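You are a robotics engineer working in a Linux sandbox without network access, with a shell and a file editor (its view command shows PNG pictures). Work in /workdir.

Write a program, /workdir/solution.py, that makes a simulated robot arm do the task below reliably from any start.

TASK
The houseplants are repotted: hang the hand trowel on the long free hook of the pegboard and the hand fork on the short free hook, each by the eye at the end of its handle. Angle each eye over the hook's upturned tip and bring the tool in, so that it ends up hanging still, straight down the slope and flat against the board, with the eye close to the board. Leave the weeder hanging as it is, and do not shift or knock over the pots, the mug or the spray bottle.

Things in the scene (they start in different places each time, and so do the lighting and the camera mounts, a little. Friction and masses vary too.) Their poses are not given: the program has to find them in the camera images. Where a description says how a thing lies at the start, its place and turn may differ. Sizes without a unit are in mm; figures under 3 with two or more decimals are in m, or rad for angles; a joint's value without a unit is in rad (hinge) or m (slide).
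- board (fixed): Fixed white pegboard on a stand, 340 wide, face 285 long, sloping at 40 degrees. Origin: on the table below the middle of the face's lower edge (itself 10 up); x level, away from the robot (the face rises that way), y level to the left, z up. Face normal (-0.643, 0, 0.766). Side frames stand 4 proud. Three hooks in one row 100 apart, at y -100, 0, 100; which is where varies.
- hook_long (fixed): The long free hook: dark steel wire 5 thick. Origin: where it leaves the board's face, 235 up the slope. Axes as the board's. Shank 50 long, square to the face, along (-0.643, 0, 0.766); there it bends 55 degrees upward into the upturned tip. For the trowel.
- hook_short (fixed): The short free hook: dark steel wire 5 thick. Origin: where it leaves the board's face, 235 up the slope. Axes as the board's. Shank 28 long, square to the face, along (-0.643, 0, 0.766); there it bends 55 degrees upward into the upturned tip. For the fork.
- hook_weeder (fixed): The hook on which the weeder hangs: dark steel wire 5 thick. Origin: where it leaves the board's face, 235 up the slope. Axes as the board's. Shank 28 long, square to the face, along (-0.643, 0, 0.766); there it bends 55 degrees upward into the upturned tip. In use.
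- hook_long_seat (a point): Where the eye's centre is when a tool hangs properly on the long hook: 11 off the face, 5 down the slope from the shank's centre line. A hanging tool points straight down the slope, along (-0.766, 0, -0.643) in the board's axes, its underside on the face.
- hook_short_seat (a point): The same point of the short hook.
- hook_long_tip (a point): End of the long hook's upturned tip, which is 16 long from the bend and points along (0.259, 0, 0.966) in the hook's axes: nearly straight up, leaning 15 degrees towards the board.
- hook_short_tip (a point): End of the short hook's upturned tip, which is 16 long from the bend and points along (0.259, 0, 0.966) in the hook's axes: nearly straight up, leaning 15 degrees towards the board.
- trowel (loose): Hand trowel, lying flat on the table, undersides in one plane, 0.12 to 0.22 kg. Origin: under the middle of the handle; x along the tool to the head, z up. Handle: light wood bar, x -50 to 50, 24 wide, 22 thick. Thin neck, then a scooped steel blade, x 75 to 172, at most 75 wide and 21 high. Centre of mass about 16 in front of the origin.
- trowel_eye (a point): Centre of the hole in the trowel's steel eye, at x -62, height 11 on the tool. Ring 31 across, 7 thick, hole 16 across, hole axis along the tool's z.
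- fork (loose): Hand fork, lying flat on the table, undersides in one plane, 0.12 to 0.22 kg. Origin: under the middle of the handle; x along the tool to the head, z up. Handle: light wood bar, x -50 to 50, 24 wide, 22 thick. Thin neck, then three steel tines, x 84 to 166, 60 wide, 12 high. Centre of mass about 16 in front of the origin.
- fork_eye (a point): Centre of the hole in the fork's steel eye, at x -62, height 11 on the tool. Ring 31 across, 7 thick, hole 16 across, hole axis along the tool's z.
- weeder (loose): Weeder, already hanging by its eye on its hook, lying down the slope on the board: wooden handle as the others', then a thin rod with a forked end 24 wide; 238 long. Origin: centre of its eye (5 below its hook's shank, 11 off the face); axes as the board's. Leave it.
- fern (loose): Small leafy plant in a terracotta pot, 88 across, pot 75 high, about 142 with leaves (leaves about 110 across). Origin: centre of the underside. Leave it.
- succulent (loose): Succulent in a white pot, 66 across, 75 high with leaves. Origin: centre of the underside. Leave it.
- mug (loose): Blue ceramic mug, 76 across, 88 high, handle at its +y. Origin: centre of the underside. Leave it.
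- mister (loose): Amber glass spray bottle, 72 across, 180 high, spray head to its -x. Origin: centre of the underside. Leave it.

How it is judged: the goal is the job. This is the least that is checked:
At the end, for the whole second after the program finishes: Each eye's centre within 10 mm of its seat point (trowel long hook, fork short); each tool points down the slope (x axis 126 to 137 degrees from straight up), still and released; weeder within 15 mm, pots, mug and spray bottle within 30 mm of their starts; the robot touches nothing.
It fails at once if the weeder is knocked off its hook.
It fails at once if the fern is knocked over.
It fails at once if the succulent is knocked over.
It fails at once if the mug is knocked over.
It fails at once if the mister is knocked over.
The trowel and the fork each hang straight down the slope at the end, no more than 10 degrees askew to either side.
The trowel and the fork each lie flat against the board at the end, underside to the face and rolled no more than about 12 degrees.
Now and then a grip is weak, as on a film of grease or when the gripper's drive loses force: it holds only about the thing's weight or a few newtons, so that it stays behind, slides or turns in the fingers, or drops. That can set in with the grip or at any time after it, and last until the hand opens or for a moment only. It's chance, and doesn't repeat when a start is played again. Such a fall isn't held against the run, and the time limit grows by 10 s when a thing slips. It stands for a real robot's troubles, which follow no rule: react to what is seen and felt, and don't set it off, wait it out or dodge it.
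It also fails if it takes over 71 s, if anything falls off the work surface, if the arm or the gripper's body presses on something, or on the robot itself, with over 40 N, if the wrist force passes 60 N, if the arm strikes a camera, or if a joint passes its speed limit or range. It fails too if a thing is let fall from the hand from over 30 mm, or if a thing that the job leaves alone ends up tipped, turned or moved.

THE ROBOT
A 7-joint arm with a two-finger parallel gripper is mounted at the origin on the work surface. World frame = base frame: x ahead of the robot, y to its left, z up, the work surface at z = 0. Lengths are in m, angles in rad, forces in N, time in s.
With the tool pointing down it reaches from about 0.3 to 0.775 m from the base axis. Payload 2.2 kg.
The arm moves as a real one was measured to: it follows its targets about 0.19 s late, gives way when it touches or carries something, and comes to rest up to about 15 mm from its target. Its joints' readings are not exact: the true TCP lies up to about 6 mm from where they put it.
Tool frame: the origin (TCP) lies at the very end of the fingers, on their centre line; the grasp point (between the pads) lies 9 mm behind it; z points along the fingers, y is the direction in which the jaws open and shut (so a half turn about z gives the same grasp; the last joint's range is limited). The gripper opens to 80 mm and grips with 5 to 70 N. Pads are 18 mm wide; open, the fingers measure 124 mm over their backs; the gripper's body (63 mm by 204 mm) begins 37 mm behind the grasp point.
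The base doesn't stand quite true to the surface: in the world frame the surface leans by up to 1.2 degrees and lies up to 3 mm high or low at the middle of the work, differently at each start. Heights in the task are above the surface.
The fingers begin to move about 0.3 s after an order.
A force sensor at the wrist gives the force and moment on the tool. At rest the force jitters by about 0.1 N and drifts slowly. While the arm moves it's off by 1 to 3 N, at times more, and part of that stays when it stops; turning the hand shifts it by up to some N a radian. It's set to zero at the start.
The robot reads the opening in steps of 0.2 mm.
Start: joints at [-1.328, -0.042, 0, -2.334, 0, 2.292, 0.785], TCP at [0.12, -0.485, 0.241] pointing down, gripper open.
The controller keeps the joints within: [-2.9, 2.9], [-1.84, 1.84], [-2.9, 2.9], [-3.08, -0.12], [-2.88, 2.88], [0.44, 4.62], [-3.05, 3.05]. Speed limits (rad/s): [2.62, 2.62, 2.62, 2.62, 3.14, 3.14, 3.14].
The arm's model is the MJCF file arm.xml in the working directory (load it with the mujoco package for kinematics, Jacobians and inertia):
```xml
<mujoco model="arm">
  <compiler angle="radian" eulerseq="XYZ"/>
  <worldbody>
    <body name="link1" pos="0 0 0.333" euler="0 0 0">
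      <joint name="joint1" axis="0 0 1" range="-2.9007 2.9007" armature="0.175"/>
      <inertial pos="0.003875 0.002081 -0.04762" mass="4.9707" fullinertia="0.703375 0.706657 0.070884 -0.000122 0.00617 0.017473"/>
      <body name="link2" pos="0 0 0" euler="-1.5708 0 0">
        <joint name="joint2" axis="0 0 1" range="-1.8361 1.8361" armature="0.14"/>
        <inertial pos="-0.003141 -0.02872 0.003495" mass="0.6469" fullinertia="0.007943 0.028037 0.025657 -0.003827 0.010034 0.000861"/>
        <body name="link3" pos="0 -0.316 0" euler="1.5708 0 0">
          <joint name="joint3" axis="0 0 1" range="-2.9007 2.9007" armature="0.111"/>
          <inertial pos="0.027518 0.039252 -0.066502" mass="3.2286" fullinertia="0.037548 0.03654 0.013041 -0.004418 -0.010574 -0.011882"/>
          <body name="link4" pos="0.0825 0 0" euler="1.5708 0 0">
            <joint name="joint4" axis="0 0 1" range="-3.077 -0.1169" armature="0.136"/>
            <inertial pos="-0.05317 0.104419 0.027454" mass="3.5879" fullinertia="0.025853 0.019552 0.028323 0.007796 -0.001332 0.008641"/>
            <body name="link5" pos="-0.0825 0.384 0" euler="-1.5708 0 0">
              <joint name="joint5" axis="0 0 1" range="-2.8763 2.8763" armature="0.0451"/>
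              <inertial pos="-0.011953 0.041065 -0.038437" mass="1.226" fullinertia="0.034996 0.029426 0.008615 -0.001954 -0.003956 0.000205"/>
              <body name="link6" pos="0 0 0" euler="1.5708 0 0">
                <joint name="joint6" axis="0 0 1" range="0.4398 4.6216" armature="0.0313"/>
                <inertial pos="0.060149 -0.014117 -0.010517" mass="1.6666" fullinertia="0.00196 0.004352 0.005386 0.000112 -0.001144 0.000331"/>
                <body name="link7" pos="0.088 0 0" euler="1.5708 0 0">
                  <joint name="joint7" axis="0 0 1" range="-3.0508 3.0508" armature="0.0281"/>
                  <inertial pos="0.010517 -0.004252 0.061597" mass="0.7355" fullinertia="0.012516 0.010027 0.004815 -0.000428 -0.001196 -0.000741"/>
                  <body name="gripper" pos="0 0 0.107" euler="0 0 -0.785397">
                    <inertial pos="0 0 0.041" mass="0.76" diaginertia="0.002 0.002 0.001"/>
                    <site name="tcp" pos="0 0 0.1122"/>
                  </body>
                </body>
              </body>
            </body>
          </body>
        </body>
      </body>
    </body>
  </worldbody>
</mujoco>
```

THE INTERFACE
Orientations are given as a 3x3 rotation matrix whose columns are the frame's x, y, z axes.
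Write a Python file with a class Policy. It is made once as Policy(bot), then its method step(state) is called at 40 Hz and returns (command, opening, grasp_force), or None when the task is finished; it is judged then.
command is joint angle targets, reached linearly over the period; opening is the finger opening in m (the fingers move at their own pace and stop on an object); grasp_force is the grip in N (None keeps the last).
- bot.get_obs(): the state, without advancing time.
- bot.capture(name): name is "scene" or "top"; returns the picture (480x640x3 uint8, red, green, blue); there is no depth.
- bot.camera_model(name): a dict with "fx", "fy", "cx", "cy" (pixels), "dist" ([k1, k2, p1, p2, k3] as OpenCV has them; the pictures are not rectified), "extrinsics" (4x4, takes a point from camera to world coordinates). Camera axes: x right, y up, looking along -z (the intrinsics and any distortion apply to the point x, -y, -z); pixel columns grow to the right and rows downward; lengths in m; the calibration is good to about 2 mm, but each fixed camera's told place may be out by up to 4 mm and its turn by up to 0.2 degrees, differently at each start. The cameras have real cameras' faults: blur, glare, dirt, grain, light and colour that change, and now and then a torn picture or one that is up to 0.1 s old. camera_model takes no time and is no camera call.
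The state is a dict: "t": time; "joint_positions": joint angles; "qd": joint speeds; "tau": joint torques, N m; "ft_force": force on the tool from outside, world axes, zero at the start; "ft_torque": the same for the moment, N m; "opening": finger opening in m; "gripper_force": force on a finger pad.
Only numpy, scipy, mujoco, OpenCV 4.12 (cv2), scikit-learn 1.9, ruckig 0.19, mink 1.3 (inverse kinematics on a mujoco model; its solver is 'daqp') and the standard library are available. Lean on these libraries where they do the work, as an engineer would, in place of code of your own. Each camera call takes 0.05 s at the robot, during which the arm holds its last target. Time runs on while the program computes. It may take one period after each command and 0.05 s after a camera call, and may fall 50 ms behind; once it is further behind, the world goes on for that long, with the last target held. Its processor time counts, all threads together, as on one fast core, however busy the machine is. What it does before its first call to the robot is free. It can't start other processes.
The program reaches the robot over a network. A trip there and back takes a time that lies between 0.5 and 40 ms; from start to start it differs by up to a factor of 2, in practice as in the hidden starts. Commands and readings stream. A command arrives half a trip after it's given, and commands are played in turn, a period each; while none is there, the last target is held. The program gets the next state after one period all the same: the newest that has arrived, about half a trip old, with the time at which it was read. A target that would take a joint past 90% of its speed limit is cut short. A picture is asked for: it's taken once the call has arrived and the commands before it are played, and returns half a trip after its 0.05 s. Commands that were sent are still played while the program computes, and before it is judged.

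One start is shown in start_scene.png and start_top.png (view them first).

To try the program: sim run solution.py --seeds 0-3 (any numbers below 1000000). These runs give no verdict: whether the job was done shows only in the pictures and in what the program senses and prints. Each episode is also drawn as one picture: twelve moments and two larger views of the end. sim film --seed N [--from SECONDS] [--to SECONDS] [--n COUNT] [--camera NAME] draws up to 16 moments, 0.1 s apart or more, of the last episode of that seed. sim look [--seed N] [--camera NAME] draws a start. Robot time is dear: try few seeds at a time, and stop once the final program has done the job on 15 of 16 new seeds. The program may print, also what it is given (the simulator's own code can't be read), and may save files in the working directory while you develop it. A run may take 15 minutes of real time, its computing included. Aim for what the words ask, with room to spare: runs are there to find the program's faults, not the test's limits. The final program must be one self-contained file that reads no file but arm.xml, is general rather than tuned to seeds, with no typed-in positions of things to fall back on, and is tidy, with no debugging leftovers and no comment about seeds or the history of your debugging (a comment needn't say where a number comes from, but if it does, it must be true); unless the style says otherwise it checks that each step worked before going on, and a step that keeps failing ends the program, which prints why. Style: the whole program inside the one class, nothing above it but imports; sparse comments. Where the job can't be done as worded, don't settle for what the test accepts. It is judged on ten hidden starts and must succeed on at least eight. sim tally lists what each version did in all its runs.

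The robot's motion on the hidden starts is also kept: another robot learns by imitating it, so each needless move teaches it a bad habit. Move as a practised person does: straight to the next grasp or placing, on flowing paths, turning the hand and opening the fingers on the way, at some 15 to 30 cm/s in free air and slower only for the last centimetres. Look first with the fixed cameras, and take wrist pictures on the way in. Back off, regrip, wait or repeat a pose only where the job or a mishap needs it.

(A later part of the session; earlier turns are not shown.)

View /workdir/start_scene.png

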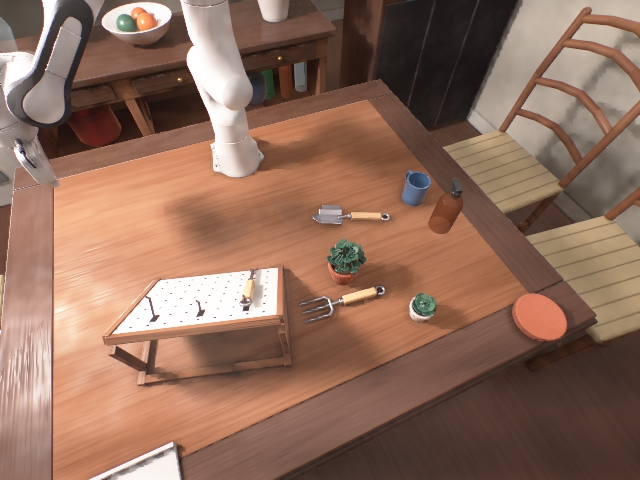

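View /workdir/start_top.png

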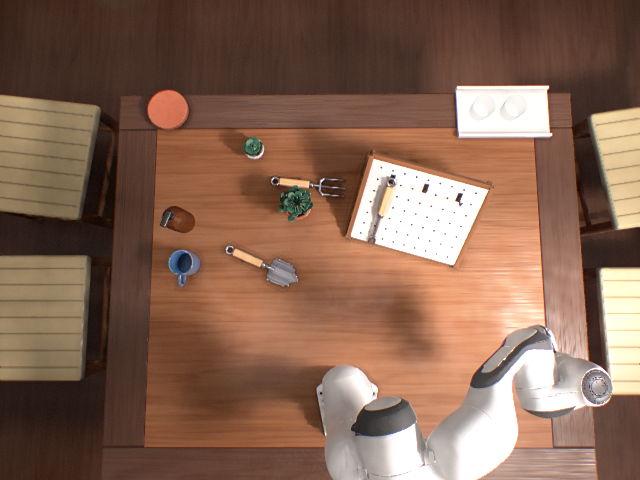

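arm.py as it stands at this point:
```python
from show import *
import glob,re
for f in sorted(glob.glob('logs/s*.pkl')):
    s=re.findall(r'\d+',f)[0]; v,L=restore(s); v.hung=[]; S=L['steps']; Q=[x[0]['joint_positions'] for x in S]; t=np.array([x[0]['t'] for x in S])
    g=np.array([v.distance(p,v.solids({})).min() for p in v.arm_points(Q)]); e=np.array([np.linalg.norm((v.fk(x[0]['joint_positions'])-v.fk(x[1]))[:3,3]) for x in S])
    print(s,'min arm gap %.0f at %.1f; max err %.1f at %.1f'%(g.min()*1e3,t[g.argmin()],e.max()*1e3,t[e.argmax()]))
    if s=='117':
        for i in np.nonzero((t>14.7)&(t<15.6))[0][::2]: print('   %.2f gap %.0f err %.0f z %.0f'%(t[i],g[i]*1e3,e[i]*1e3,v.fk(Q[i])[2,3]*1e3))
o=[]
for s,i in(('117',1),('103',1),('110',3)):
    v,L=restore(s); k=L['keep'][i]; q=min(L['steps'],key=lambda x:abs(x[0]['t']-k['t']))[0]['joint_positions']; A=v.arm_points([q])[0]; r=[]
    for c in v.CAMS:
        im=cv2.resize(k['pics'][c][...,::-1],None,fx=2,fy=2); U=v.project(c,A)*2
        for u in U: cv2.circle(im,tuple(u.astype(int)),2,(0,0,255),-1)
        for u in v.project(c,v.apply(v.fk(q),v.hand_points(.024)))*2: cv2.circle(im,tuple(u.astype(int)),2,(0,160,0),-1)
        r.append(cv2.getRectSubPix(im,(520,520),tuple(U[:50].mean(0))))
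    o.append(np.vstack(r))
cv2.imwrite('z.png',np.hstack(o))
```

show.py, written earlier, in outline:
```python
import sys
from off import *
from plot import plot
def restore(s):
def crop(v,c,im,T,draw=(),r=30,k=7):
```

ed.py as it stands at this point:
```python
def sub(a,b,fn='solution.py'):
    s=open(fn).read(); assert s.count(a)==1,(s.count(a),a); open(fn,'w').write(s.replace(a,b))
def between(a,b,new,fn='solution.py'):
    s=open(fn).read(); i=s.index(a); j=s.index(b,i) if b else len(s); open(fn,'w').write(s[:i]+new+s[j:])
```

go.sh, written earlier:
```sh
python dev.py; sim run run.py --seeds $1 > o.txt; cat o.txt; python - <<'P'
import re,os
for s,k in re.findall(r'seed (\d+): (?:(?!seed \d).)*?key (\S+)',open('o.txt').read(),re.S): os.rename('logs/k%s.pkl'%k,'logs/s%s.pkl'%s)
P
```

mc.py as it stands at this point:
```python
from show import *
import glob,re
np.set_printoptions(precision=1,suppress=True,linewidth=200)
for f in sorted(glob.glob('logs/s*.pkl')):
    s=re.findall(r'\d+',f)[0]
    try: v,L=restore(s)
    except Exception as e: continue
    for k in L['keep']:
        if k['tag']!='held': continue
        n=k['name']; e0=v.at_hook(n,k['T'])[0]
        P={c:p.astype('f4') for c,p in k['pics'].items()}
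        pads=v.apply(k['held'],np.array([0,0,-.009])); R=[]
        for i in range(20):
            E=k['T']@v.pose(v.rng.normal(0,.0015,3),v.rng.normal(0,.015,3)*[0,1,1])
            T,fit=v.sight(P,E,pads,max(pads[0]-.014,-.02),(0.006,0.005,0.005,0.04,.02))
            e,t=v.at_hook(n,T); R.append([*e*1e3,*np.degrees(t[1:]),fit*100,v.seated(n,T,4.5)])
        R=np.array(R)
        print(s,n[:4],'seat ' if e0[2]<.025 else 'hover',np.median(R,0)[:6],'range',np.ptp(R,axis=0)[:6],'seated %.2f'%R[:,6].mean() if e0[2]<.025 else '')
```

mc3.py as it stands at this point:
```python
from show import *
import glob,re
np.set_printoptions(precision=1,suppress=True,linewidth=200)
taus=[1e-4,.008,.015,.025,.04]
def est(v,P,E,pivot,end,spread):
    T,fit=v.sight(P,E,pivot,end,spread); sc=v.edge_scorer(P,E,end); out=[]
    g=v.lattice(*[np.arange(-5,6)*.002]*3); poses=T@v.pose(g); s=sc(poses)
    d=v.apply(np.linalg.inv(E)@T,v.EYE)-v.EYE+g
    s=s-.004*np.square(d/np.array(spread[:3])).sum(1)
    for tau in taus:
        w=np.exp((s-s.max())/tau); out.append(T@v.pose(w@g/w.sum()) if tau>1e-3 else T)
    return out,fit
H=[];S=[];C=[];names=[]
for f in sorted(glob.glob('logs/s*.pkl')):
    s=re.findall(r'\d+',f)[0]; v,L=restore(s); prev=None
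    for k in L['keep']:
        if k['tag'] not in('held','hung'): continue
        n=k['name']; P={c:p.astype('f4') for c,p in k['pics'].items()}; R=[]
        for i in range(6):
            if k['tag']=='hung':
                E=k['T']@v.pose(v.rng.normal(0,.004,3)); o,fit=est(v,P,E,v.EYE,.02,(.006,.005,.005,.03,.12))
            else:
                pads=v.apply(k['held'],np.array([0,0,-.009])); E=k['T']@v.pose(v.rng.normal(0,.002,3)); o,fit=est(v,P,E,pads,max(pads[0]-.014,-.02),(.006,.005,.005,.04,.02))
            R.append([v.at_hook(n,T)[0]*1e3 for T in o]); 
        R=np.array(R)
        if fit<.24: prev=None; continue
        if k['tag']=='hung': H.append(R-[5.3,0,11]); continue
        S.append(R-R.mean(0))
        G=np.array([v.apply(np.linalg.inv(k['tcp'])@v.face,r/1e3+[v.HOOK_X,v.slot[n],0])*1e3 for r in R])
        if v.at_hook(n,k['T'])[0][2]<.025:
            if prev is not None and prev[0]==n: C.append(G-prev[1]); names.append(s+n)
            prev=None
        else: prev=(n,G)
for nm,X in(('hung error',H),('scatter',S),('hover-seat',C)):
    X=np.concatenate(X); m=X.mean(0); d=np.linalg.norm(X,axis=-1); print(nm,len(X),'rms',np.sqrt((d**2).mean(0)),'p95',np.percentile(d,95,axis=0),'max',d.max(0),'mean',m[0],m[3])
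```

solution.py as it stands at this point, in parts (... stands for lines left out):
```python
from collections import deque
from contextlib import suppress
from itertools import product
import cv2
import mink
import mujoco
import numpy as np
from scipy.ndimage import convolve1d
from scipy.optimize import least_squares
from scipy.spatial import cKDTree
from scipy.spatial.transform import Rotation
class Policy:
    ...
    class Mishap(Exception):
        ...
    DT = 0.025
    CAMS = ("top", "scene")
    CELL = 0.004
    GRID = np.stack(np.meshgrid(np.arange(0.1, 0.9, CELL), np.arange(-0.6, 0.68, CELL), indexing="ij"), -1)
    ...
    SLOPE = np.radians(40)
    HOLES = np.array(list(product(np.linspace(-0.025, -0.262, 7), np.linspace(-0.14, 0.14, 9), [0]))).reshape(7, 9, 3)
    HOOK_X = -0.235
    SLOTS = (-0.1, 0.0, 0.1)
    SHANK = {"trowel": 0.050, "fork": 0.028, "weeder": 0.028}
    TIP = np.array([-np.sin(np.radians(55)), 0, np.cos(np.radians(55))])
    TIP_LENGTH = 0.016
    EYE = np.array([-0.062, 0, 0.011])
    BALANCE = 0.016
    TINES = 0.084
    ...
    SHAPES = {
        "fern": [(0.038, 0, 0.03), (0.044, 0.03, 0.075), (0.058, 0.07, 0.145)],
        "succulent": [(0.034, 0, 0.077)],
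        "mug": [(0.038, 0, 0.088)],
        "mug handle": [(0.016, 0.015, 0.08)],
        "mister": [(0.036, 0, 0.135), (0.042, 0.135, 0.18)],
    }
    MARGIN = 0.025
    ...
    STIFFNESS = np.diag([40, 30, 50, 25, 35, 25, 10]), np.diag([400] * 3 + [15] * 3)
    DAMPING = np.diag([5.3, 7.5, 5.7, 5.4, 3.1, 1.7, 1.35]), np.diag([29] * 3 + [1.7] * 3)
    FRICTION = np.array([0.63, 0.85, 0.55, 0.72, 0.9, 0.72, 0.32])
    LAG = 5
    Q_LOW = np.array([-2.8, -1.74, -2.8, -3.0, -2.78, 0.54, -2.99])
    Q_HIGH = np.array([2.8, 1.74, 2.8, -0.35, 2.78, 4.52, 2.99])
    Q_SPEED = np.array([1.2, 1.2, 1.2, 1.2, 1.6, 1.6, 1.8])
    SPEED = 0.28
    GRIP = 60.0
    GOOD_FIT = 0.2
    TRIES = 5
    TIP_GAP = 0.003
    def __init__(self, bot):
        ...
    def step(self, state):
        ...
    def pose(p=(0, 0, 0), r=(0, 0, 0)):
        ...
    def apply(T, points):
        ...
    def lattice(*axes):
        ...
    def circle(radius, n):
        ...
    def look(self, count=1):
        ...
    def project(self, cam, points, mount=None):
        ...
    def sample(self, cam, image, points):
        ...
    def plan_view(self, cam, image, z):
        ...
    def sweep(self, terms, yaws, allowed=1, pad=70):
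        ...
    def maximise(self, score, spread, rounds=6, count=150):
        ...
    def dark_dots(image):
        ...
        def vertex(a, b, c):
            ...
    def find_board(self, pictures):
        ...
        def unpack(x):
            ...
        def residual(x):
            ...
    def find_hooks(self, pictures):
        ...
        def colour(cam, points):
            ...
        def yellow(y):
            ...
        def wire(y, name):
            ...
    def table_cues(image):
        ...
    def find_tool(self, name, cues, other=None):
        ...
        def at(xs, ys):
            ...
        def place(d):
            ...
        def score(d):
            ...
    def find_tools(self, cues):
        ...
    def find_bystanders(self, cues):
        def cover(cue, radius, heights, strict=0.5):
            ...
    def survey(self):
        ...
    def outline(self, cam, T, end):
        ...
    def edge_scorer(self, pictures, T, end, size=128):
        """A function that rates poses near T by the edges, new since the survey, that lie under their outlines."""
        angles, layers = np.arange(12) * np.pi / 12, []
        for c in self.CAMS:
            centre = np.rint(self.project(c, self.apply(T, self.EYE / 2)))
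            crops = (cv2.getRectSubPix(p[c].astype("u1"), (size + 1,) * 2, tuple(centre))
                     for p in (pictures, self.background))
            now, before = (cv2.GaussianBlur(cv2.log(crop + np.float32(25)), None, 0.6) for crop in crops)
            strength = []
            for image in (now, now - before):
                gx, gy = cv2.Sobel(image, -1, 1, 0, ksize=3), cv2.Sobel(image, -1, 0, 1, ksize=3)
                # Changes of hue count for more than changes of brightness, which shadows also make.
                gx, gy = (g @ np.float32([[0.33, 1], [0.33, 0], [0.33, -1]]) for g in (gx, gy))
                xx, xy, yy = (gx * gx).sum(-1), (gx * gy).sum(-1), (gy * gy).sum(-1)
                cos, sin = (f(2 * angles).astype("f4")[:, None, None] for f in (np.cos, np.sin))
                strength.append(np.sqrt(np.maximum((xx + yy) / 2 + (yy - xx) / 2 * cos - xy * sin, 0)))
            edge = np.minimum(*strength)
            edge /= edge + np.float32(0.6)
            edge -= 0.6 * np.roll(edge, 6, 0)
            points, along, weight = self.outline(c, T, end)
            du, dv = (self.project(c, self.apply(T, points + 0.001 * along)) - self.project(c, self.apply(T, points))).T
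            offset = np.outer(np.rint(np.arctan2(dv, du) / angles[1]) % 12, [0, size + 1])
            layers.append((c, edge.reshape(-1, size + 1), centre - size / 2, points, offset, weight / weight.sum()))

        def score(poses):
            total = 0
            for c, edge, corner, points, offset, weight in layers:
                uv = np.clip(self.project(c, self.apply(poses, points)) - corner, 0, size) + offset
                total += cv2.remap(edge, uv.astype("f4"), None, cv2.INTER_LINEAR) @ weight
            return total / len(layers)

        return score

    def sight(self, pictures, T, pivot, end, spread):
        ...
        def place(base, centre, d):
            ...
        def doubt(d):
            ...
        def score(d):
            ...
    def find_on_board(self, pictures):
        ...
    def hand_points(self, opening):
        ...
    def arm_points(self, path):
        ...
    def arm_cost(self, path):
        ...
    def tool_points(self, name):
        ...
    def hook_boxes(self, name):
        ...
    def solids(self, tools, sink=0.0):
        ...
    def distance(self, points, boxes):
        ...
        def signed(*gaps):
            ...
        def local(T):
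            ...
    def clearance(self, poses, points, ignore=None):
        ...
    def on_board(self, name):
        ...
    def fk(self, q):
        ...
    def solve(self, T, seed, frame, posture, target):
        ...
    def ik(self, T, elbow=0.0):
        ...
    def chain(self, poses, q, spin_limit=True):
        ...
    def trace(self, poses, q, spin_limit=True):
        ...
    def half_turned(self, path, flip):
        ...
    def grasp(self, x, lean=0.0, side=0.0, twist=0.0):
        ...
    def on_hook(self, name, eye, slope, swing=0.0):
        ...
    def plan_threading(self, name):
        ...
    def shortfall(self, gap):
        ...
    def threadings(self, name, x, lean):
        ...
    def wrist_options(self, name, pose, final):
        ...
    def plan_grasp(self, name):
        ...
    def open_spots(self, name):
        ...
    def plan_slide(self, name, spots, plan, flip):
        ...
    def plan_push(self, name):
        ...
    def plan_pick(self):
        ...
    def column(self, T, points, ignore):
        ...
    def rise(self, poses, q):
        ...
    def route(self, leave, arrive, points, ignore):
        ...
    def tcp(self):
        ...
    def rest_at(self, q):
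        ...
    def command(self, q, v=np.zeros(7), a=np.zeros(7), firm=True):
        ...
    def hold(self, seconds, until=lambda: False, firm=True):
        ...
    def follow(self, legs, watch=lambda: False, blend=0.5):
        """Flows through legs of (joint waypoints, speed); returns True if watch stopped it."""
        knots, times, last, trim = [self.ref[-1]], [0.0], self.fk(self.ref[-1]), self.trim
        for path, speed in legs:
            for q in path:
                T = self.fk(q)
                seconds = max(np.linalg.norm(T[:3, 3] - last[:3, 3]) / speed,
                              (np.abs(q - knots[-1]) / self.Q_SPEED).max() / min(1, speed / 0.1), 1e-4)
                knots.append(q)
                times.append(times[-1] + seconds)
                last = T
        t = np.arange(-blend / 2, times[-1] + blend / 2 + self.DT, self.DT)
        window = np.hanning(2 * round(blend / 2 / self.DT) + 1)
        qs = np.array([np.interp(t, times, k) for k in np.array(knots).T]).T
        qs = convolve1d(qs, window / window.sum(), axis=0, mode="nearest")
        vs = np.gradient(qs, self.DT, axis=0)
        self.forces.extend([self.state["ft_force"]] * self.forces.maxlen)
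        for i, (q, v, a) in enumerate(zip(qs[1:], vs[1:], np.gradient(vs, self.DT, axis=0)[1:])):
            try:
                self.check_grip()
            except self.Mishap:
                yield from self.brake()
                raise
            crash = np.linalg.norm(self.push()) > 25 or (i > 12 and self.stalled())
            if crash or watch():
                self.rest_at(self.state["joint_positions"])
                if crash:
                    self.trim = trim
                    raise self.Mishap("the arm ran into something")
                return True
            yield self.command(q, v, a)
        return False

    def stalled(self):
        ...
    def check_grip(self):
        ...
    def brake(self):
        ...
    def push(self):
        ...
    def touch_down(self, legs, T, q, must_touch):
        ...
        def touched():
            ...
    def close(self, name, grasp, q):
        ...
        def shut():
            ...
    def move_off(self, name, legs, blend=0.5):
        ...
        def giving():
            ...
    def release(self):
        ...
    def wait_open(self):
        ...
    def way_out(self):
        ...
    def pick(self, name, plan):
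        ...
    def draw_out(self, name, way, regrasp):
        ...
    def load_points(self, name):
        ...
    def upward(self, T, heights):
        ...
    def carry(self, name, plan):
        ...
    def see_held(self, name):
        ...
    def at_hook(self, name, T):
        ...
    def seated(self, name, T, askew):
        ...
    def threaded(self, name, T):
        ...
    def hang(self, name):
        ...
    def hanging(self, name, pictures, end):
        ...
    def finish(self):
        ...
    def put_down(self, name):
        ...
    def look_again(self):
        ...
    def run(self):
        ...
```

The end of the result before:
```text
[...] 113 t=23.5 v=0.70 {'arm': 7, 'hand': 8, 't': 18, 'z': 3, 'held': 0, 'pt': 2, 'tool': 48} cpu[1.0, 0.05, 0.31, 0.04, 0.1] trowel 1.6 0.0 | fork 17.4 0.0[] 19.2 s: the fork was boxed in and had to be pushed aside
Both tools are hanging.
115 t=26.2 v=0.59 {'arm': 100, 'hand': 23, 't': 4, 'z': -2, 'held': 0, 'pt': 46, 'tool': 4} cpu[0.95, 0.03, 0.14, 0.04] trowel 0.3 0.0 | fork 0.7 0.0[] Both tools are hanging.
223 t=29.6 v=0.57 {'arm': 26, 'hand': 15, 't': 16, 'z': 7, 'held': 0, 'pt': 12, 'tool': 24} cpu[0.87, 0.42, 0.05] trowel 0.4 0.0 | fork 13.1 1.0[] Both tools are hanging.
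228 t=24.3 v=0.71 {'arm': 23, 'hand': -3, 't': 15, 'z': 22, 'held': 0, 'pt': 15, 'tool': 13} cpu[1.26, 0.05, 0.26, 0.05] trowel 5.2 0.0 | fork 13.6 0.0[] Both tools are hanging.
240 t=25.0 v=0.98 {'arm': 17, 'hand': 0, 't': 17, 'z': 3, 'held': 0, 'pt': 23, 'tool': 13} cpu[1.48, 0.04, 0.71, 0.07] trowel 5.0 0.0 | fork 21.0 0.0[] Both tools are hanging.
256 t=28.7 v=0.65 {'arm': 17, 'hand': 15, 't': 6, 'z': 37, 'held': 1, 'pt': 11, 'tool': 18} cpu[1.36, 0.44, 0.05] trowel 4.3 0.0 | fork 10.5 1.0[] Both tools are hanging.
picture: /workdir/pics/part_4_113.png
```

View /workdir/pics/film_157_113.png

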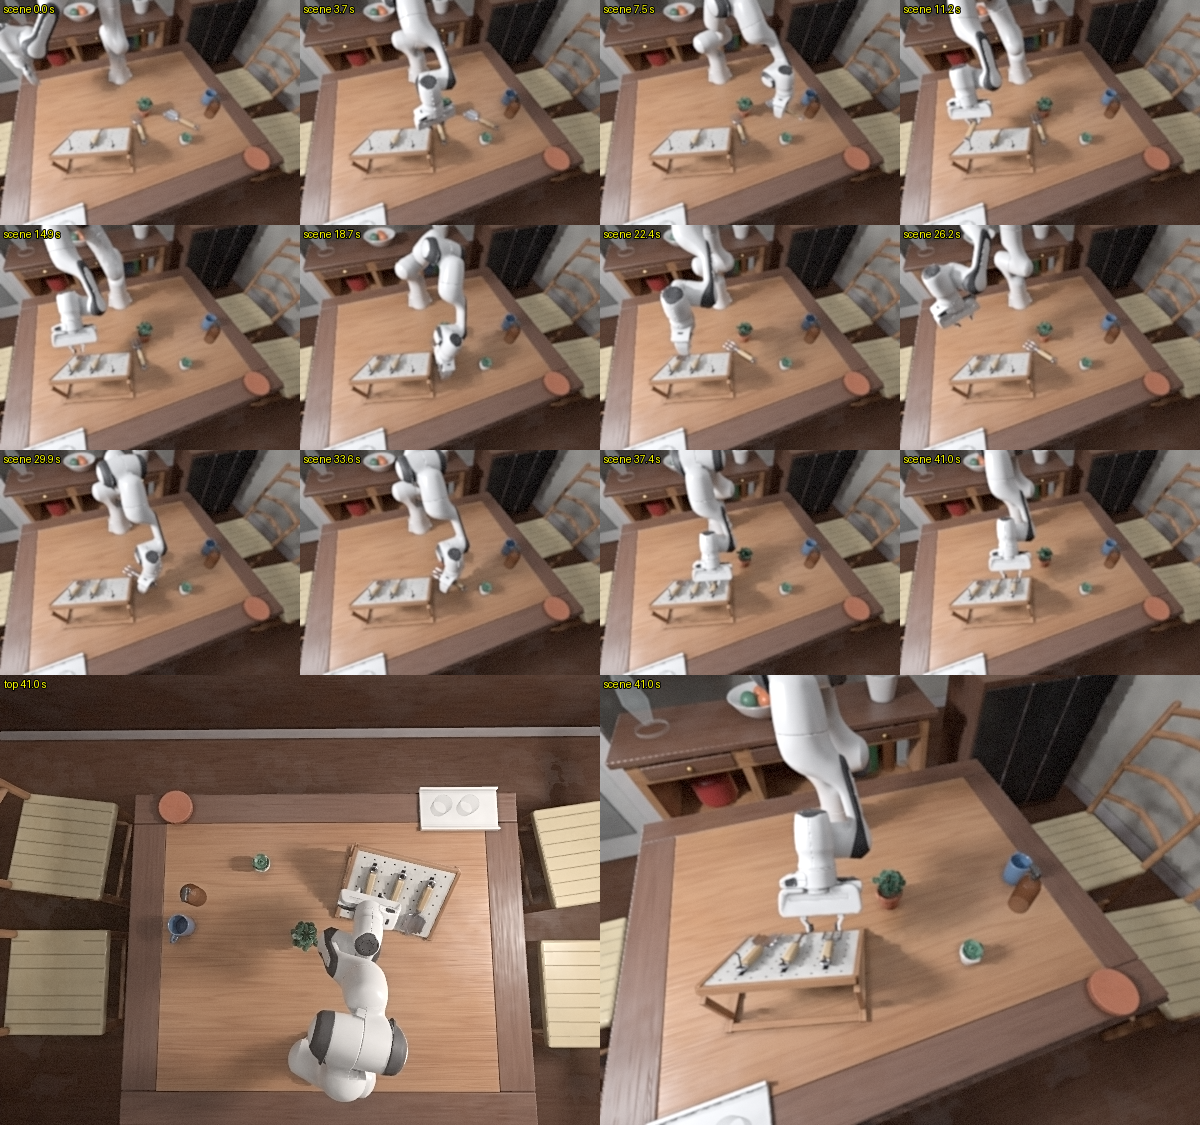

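```bash
cd /workdir && md5sum solution.py; sim run solution.py --seeds 120-123 | grep -v drawn; sim run solution.py --seeds 124-127 | grep -v drawn; sim tally | tail -1
```

```text
47521e1aebaafd8cf01525fc4504c57c  solution.py
seed 120: ran (31.8 s, 1.29 s of it while the program computed)
  peaks (forces smoothed over 0.04 s; joint_speed as a share of its limit): {'wrist_N': 7.96, 'joint_speed': 0.46}
  printed:
    Both tools are hanging.
seed 121: ran (27.75 s, 0.64 s of it while the program computed)
  peaks (forces smoothed over 0.04 s; joint_speed as a share of its limit): {'wrist_N': 8.94, 'joint_speed': 0.34}
  printed:
    Both tools are hanging.
seed 122: ran (26.72 s, 0.79 s of it while the program computed)
  peaks (forces smoothed over 0.04 s; joint_speed as a share of its limit): {'wrist_N': 7.72, 'joint_speed': 0.34}
  printed:
    Both tools are hanging.
seed 123: ran (41.62 s, 3.99 s of it while the program computed)
  peaks (forces smoothed over 0.04 s; joint_speed as a share of its limit): {'wrist_N': 10.05, 'joint_speed': 0.46}
  printed:
    5.6 s: the arm ran into something
    Both tools are hanging.
4 run
seed 124: ran (28.77 s, 1.6 s of it while the program computed)
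  peaks (forces smoothed over 0.04 s; joint_speed as a share of its limit): {'wrist_N': 8.24, 'joint_speed': 0.46}
  printed:
    Both tools are hanging.
seed 125: ran (30.29 s, 0.52 s of it while the program computed)
  peaks (forces smoothed over 0.04 s; joint_speed as a share of its limit): {'wrist_N': 8.82, 'joint_speed': 0.46}
  printed:
    Both tools are hanging.
seed 126: ran (25.95 s, 0.97 s of it while the program computed)
  peaks (forces smoothed over 0.04 s; joint_speed as a share of its limit): {'wrist_N': 8.22, 'joint_speed': 0.31}
  printed:
    Both tools are hanging.
seed 127: ran (33.87 s, 1.51 s of it while the program computed)
  peaks (forces smoothed over 0.04 s; joint_speed as a share of its limit): {'wrist_N': 6.95, 'joint_speed': 0.51}
  printed:
    Both tools are hanging.
4 run
version 18, solution.py as it stands: 8 runs, on seeds 120-127; peak wrist force 10 N, highest fall 2 mm, largest shift of a thing to be left alone 0 mm
```

```bash
cd /workdir && export OMP_NUM_THREADS=1 && cp pics/film_*_123.png f123.png; sim film --seed 123 --from 4.2 --to 6.4 --n 12 --camera scene; bash go.sh 123; python show.py 123; python arm.py | grep '^123'
```

View /workdir/f123.png

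View /workdir/tr.png

```text
picture: /workdir/pics/part_5_123.png
seed 123: ran (60.4 s, 5.1 s of it while the program computed)
  peaks (forces smoothed over 0.04 s; joint_speed as a share of its limit): {'wrist_N': 10.04, 'joint_speed': 0.46}
  printed:
    0.42 grasp trowel 0.0 0.0
    5.58 stopped [-5.4 -1.6 12.8]
    5.72 stopped [ 10.8   3.2 -25.1]
    5.7 s: the arm ran into something
    10.38 hung trowel 0.1 [-0.1  0.   6.7] [ 0.  -0.1  3.3]
    10.38 hung fork 0.078 [ 2.3 -1.8  7.7] [ 0.   0.2 -2.8]
    10.38 grasp trowel 0.0 0.0
    15.05 stopped [-5.8 -1.6 12.1]
    15.20 stopped [ 12.    2.6 -24.8]
    15.2 s: the arm ran into something
    19.85 hung trowel 0.103 [-0.8 -0.3  7. ] [0.  0.2 2.6]
    19.85 hung fork 0.09 [ 2.5 -2.   7.9] [ 0.   0.  -2.3]
    19.85 grasp trowel 0.0 0.0
    24.26 stopped [-5.8 -1.5 12.9]
    24.41 stopped [ 11.7   2.7 -25.3]
    24.4 s: the arm ran into something
    29.05 hung trowel 0.091 [ 0.4 -0.6  7.4] [ 0.  -0.5  1.7]
    29.05 hung fork 0.086 [ 2.1 -1.8  7.6] [-0.  -0.1 -3.4]
    29.05 grasp trowel 0.0 0.0
    33.38 stopped [-5.  -1.5  9. ]
    34.16 closed 23.634 59.999
    37.02 seen trowel 3.0 0.253 [2.2 3.  1.3] [-31.6  -4.1  71.7] [ -0.1 -21.4  -0.2]
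    40.88 seen trowel 3.0 0.242 [-3.1 -2.  -1.9] [ 6.   3.8 11.7] [ 0.   0.1 -0.3]
    41.53 grasp fork 1.366 0.0
    46.08 stopped [-1.7 -1.3  6. ]
    46.86 closed 23.868 59.006
    52.67 seen fork 3.0 0.239 [ 1.1  6.7 -1.5] [-25.8  -8.9  47.8] [ -0.4 -21.8   1.3]
    56.48 seen fork 3.0 0.212 [-3.  -1.  -1.9] [ 6.3  1.8 11.6] [-0.1  0.2 -0.1]
    58.95 hung trowel 0.31 [ 6.3  2.1 10.1] [-0.   0.1  0.3]
    58.95 hung fork 0.319 [ 6.4 -1.3 10.6] [ 0.   0.7 -2.3]
    Both tools are hanging.
    key 0.354145
seed 123 drawn, picture: /workdir/pics/film_166_123.png
1 run
123 min arm gap 27 at 15.1; max err 5.7 at 51.3
```

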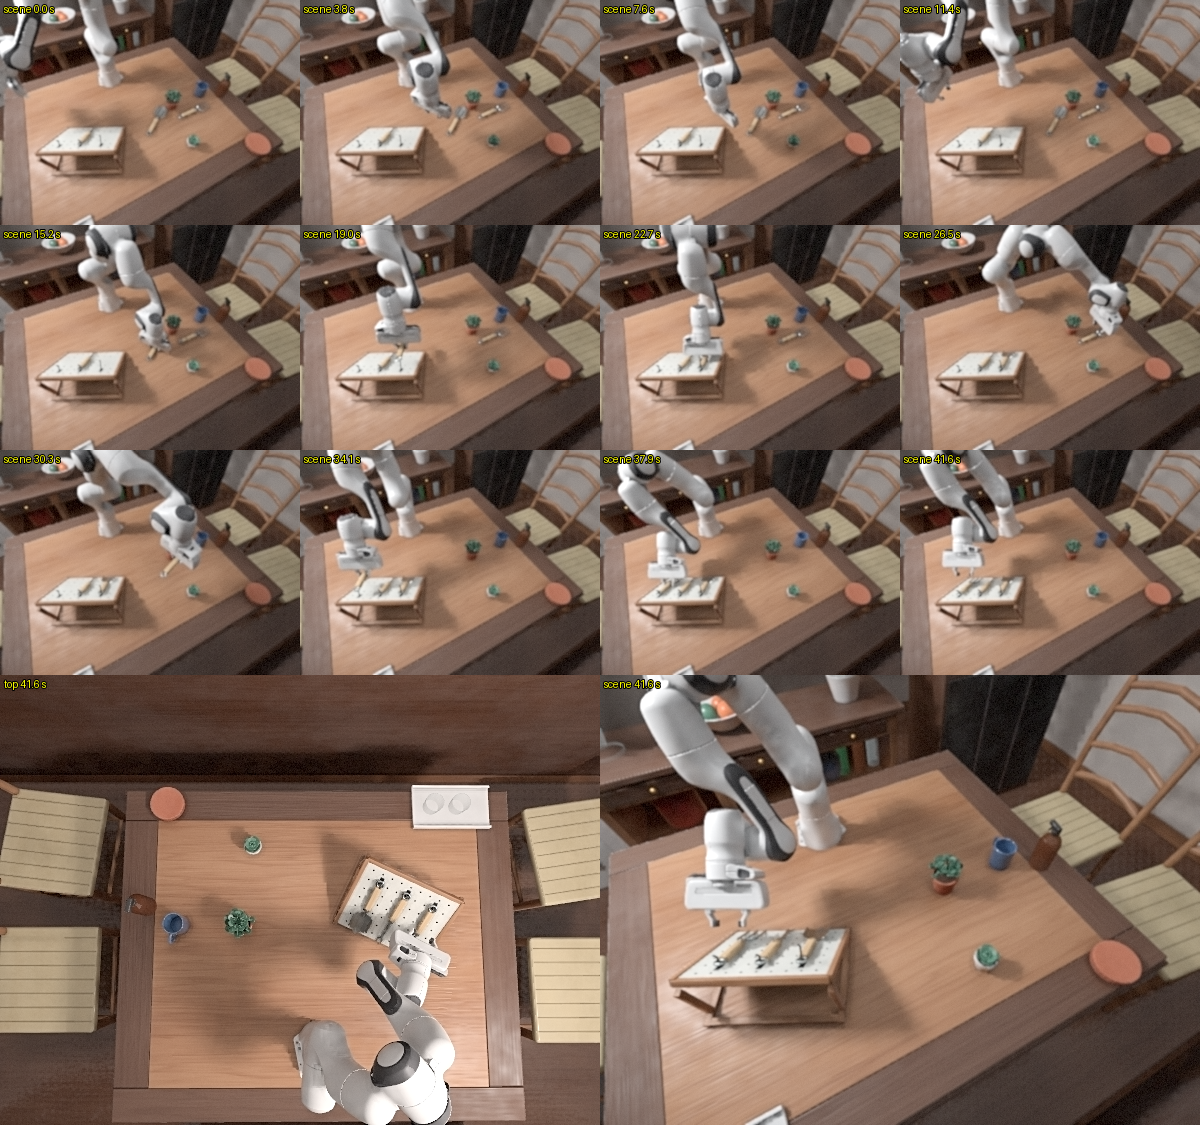

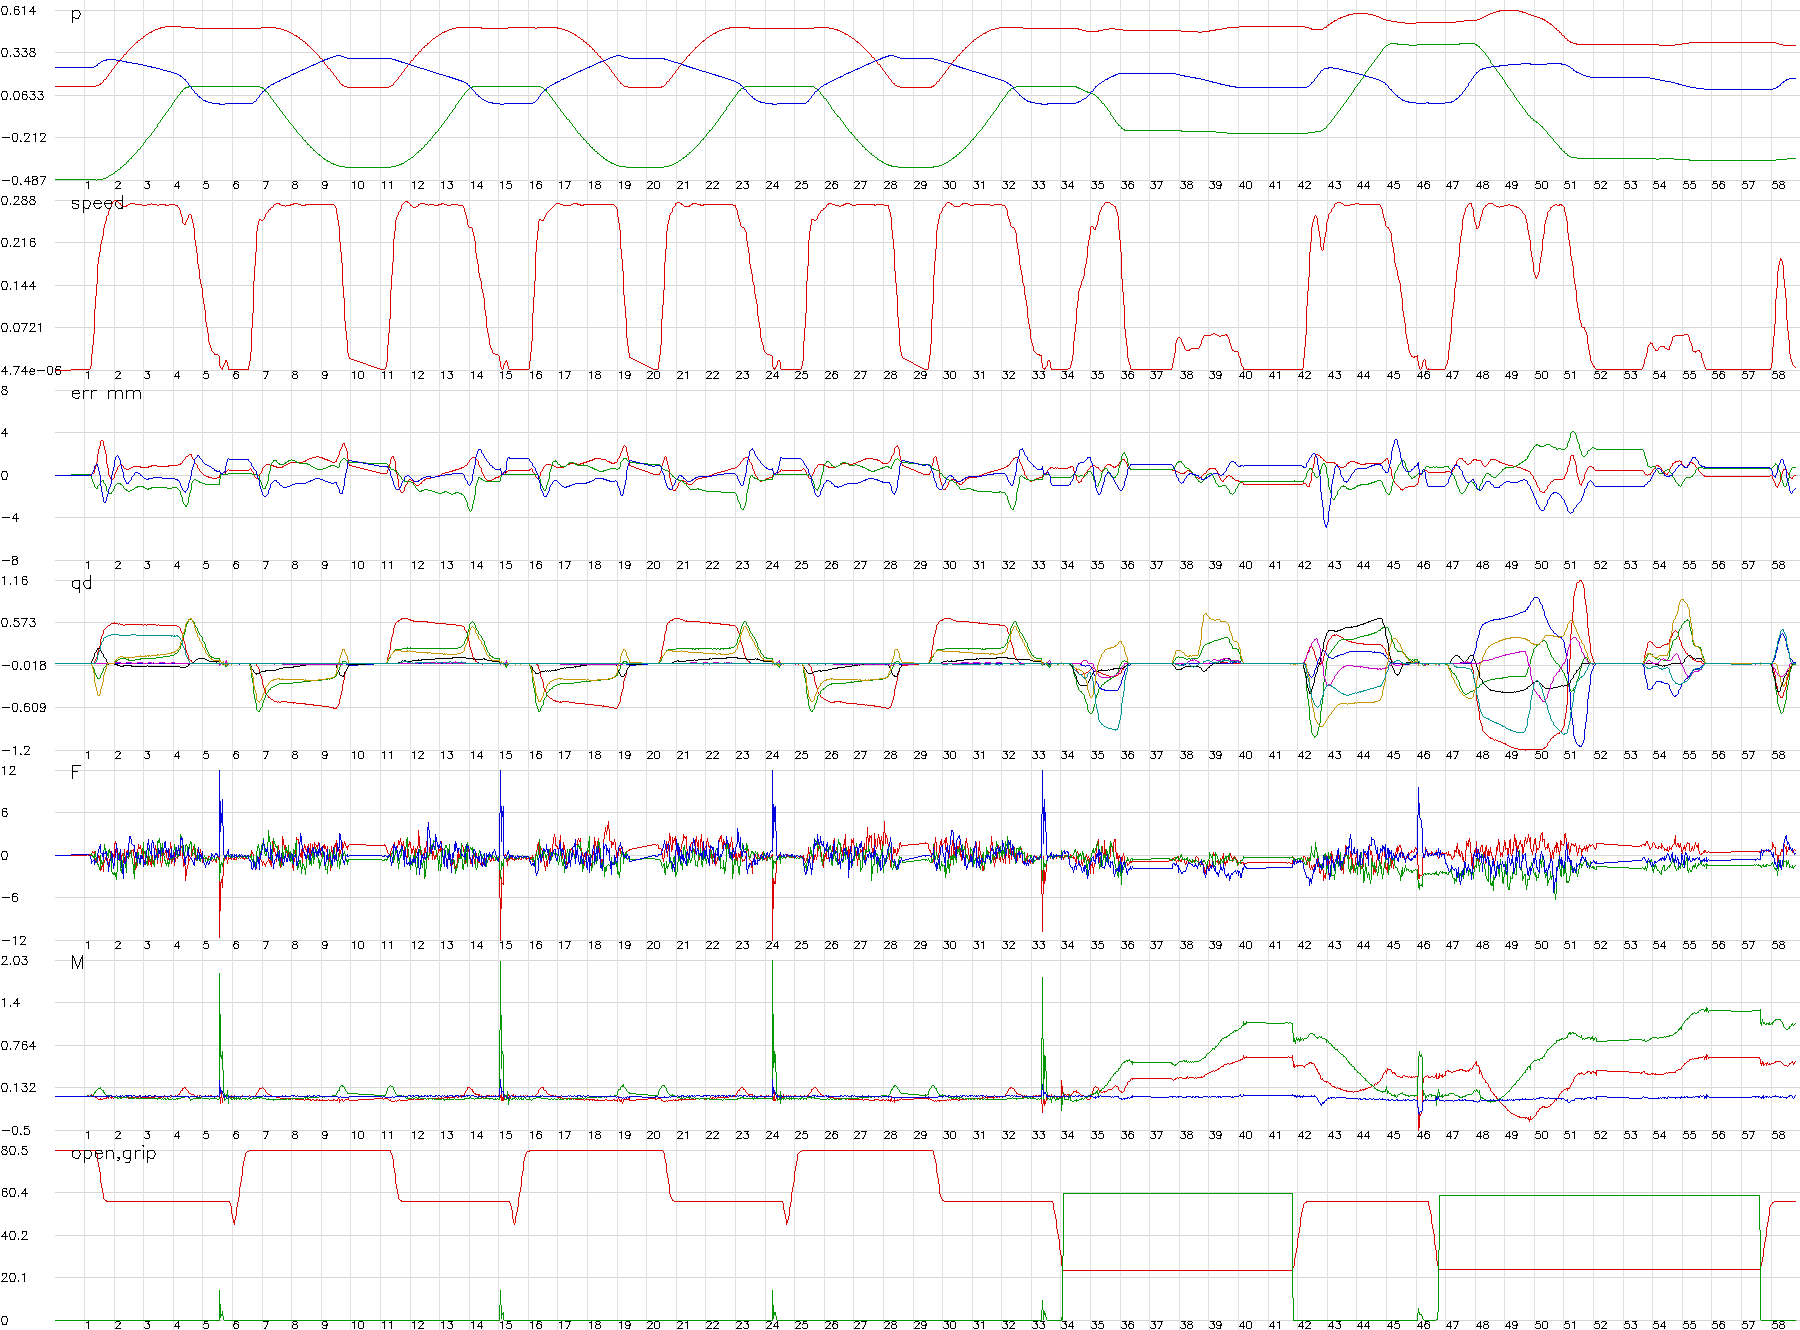

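View /workdir/z.png

```bash
cd /workdir && export OMP_NUM_THREADS=1 && python show.py 123 && cp z.png z1.png
```

View /workdir/z1.png

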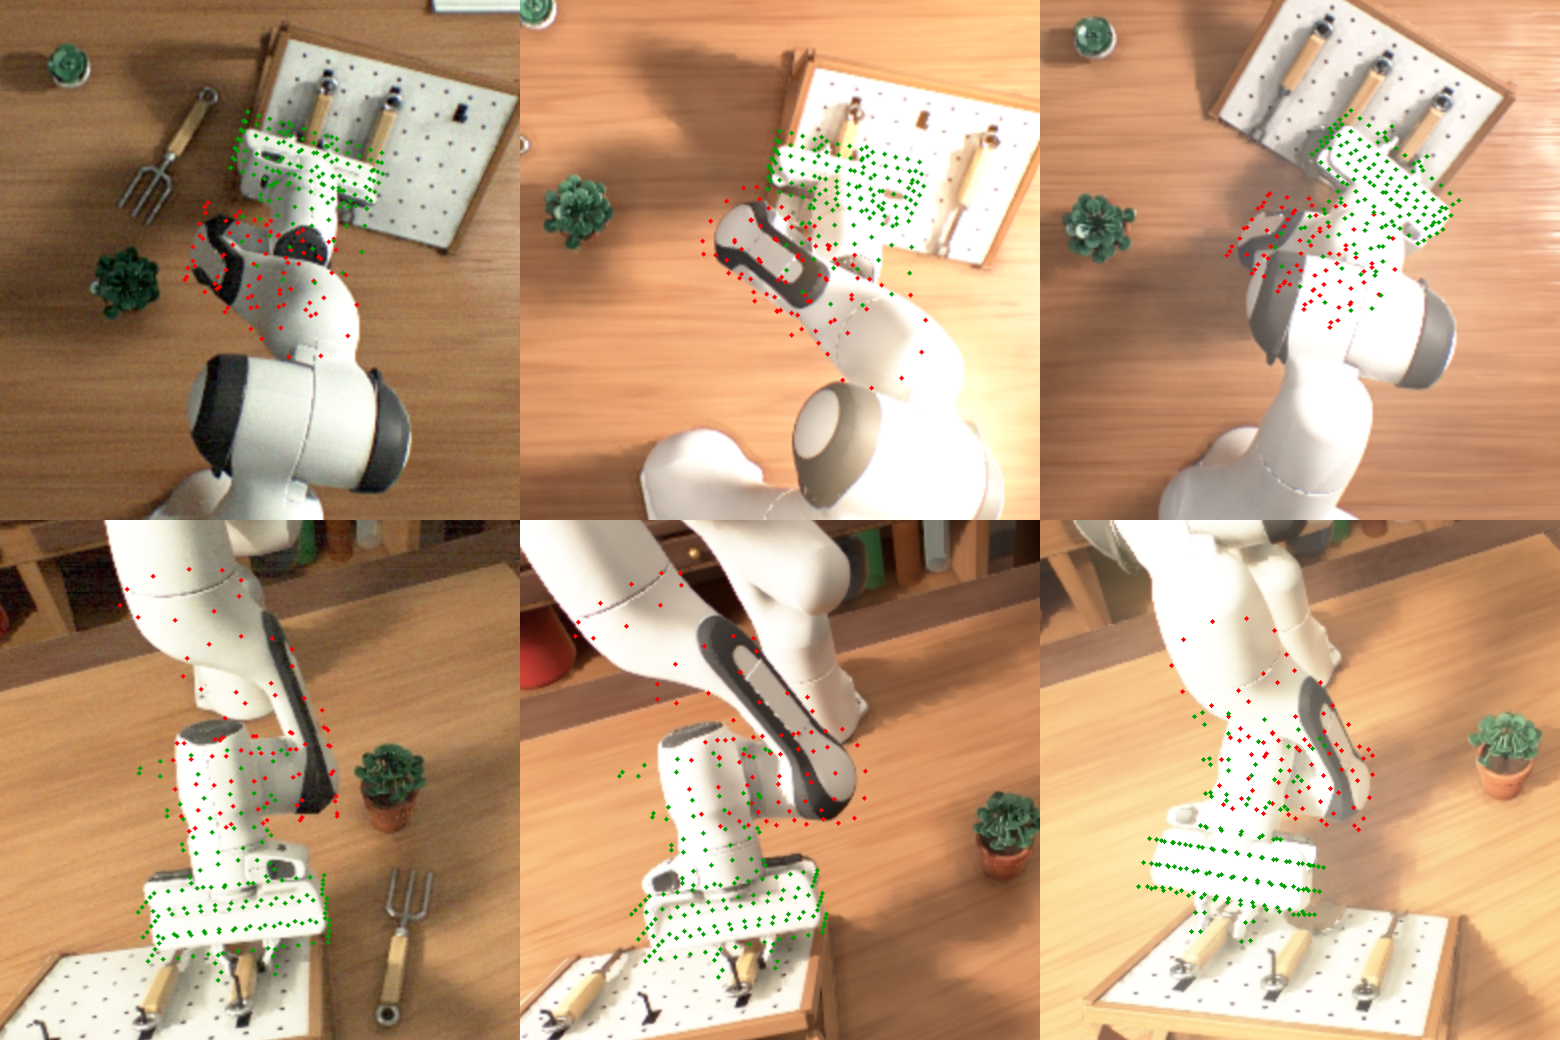

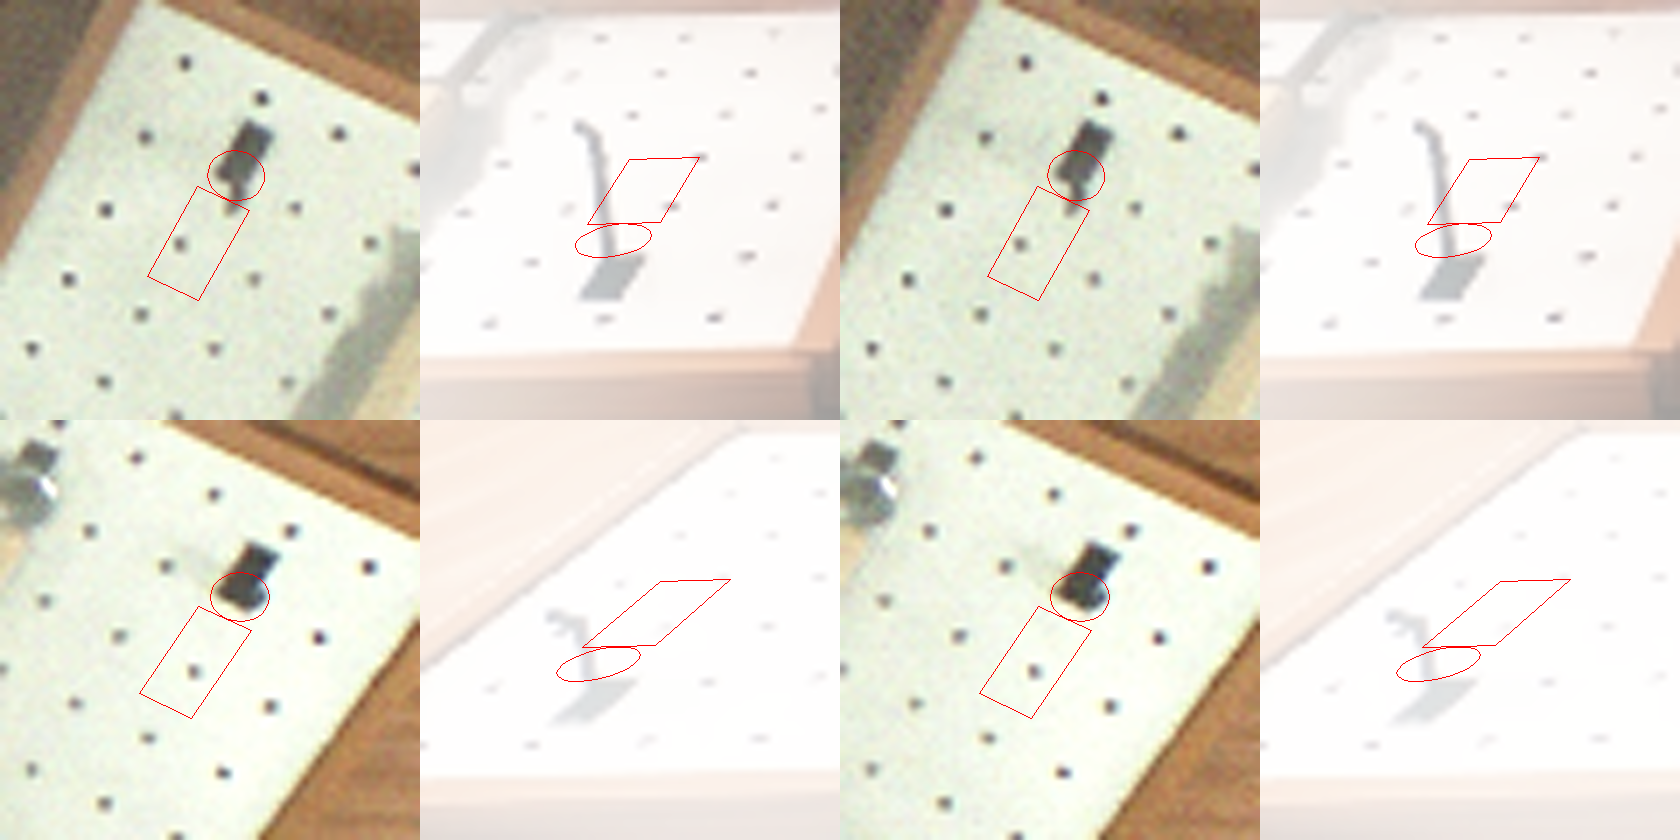

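```bash
cd /workdir && export OMP_NUM_THREADS=1 && cat > mc4.py <<'P'
from show import *
import glob,re,multiprocessing as mp
np.set_printoptions(precision=2,suppress=True,linewidth=220)
def one(f):
    s=re.findall(r'\d+',f)[0]; v,L=restore(s); prev=None; H=[];C=[];F=[];N=[];S=[]
    for k in L['keep']:
        if k['tag'] not in('held','hung'): continue
        n=k['name']; P={c:p.astype('f4') for c,p in k['pics'].items()}; R=[]
        for i in range(5):
            if k['tag']=='hung': T,fit=v.sight(P,k['T']@v.pose(v.rng.normal(0,.003,3)),v.EYE,.02,(.006,.005,.005,.03,.12))
            else:
                pads=v.apply(k['held'],np.array([0,0,-.009])); T,fit=v.sight(P,k['T']@v.pose(v.rng.normal(0,.002,3)),pads,max(pads[0]-.014,-.02),(.006,.005,.005,.04,.19 if s in('117','110','23','20') else .02))
            R.append(v.at_hook(n,T)[0]*1e3)
        R=np.array(R); F.append((round(fit,2),s,k['tag'],round(k['t'])))
        if fit<.2: prev=None; continue
        if k['tag']=='hung': H.append(R-[5.3,0,11]); continue
        S.append(R-R.mean(0)); G=v.apply(np.linalg.inv(k['tcp'])@v.face,R/1e3+[v.HOOK_X,v.slot[n],0])*1e3
        if v.at_hook(n,k['T'])[0][2]<.025:
            if prev is not None and prev[0]==n: C.append(G-prev[1])
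            prev=None
        else: prev=(n,G)
    return H,S,C,F
with mp.Pool(4) as p: R=p.map(one,sorted(glob.glob('logs/s*.pkl')))
for j,nm in enumerate(('hung error','scatter','hover-seat')):
    d=np.linalg.norm(np.concatenate(sum((r[j] for r in R),[])),axis=1); print(nm,len(d),'rms %.2f p95 %.1f max %.1f'%(np.sqrt((d**2).mean()),np.percentile(d,95),d.max()))
F=sorted(sum((r[3] for r in R),[])); print(' '.join('%.2f:%s%s@%d'%f for f in F[:42]),'median',F[len(F)//2][0])
P
python mc4.py; python - <<'P'
from ed import sub,between
between('''            crops = (cv2.getRectSubPix''','''            strength = []''','''            crops = np.float32([cv2.getRectSubPix(p[c].astype("u1"), (size + 1,) * 2, tuple(centre))
                                for p in (pictures, self.background)])
            # Glare lifts the black level and flattens the contrast.
            black, white = np.percentile(crops[:, size // 4:-size // 4, size // 4:-size // 4].mean(-1), [0.2, 98])
            levels = np.float32(np.maximum(crops - black, 0) + 0.33 * (white - black) + 3)
            now, before = (cv2.GaussianBlur(cv2.log(image), None, 0.6) for image in levels)
''')
sub('''self.forces.extend([self.state["ft_force"]] * self.forces.maxlen)''','''self.forces.extend([np.median(list(self.forces)[-7:], 0)] * self.forces.maxlen)''')
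sub('''            crash = np.linalg.norm(self.push()) > 25 or (i > 12 and self.stalled())
''','''            struck = np.linalg.norm([self.push(), self.state["ft_force"]], axis=1).min() > 25
            crash = struck or (i > 12 and self.stalled())
''')
P
python mc4.py
```

```text
hung error 255 rms 2.69 p95 5.0 max 7.7
scatter 495 rms 0.82 p95 1.7 max 3.6
hover-seat 225 rms 4.14 p95 6.5 max 10.3
0.02:22hung@16 0.02:26hung@16 0.02:29hung@31 0.03:113hung@25 0.03:18hung@12 0.04:18hung@12 0.05:21hung@12 0.05:24hung@13 0.05:24hung@13 0.05:29held@26 0.05:34hung@11 0.06:21hung@12 0.06:34hung@11 0.07:17hung@12 0.09:123hung@10 0.09:123hung@20 0.09:123hung@29 0.09:17hung@12 0.09:25hung@14 0.10:123hung@29 0.10:17hung@38 0.11:123hung@10 0.11:123hung@20 0.19:25held@11 0.20:123held@56 0.21:123held@52 0.21:123held@56 0.24:123held@40 0.24:123held@41 0.24:123held@53 0.24:26held@12 0.25:123held@37 0.25:123held@37 0.25:29held@38 0.26:105held@23 0.27:105held@13 0.27:28held@21 0.28:110held@14 0.28:29hung@42 0.29:16hung@27 0.29:18held@19 0.29:29held@10 median 0.33
hung error 255 rms 2.41 p95 4.5 max 7.9
scatter 500 rms 0.82 p95 1.7 max 3.2
hover-seat 230 rms 4.12 p95 6.4 max 9.9
0.02:113hung@25 0.02:26hung@16 0.02:29hung@31 0.04:18hung@12 0.04:18hung@12 0.04:22hung@16 0.04:34hung@11 0.04:34hung@11 0.05:21hung@12 0.05:21hung@12 0.05:24hung@13 0.05:29held@26 0.06:17hung@12 0.06:24hung@13 0.08:17hung@12 0.09:17hung@38 0.09:25hung@14 0.11:123hung@20 0.11:123hung@29 0.12:123hung@10 0.14:123hung@20 0.14:123hung@29 0.15:123hung@10 0.19:25held@11 0.22:123held@56 0.23:26held@12 0.24:123held@52 0.24:123held@56 0.26:28held@21 0.27:105held@23 0.27:123held@40 0.27:123held@53 0.27:29held@38 0.28:123held@37 0.28:123held@41 0.29:110held@14 0.29:123held@37 0.30:18held@19 0.30:20held@27 0.30:22held@24 0.30:26held@28 0.31:103held@13 median 0.34
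```

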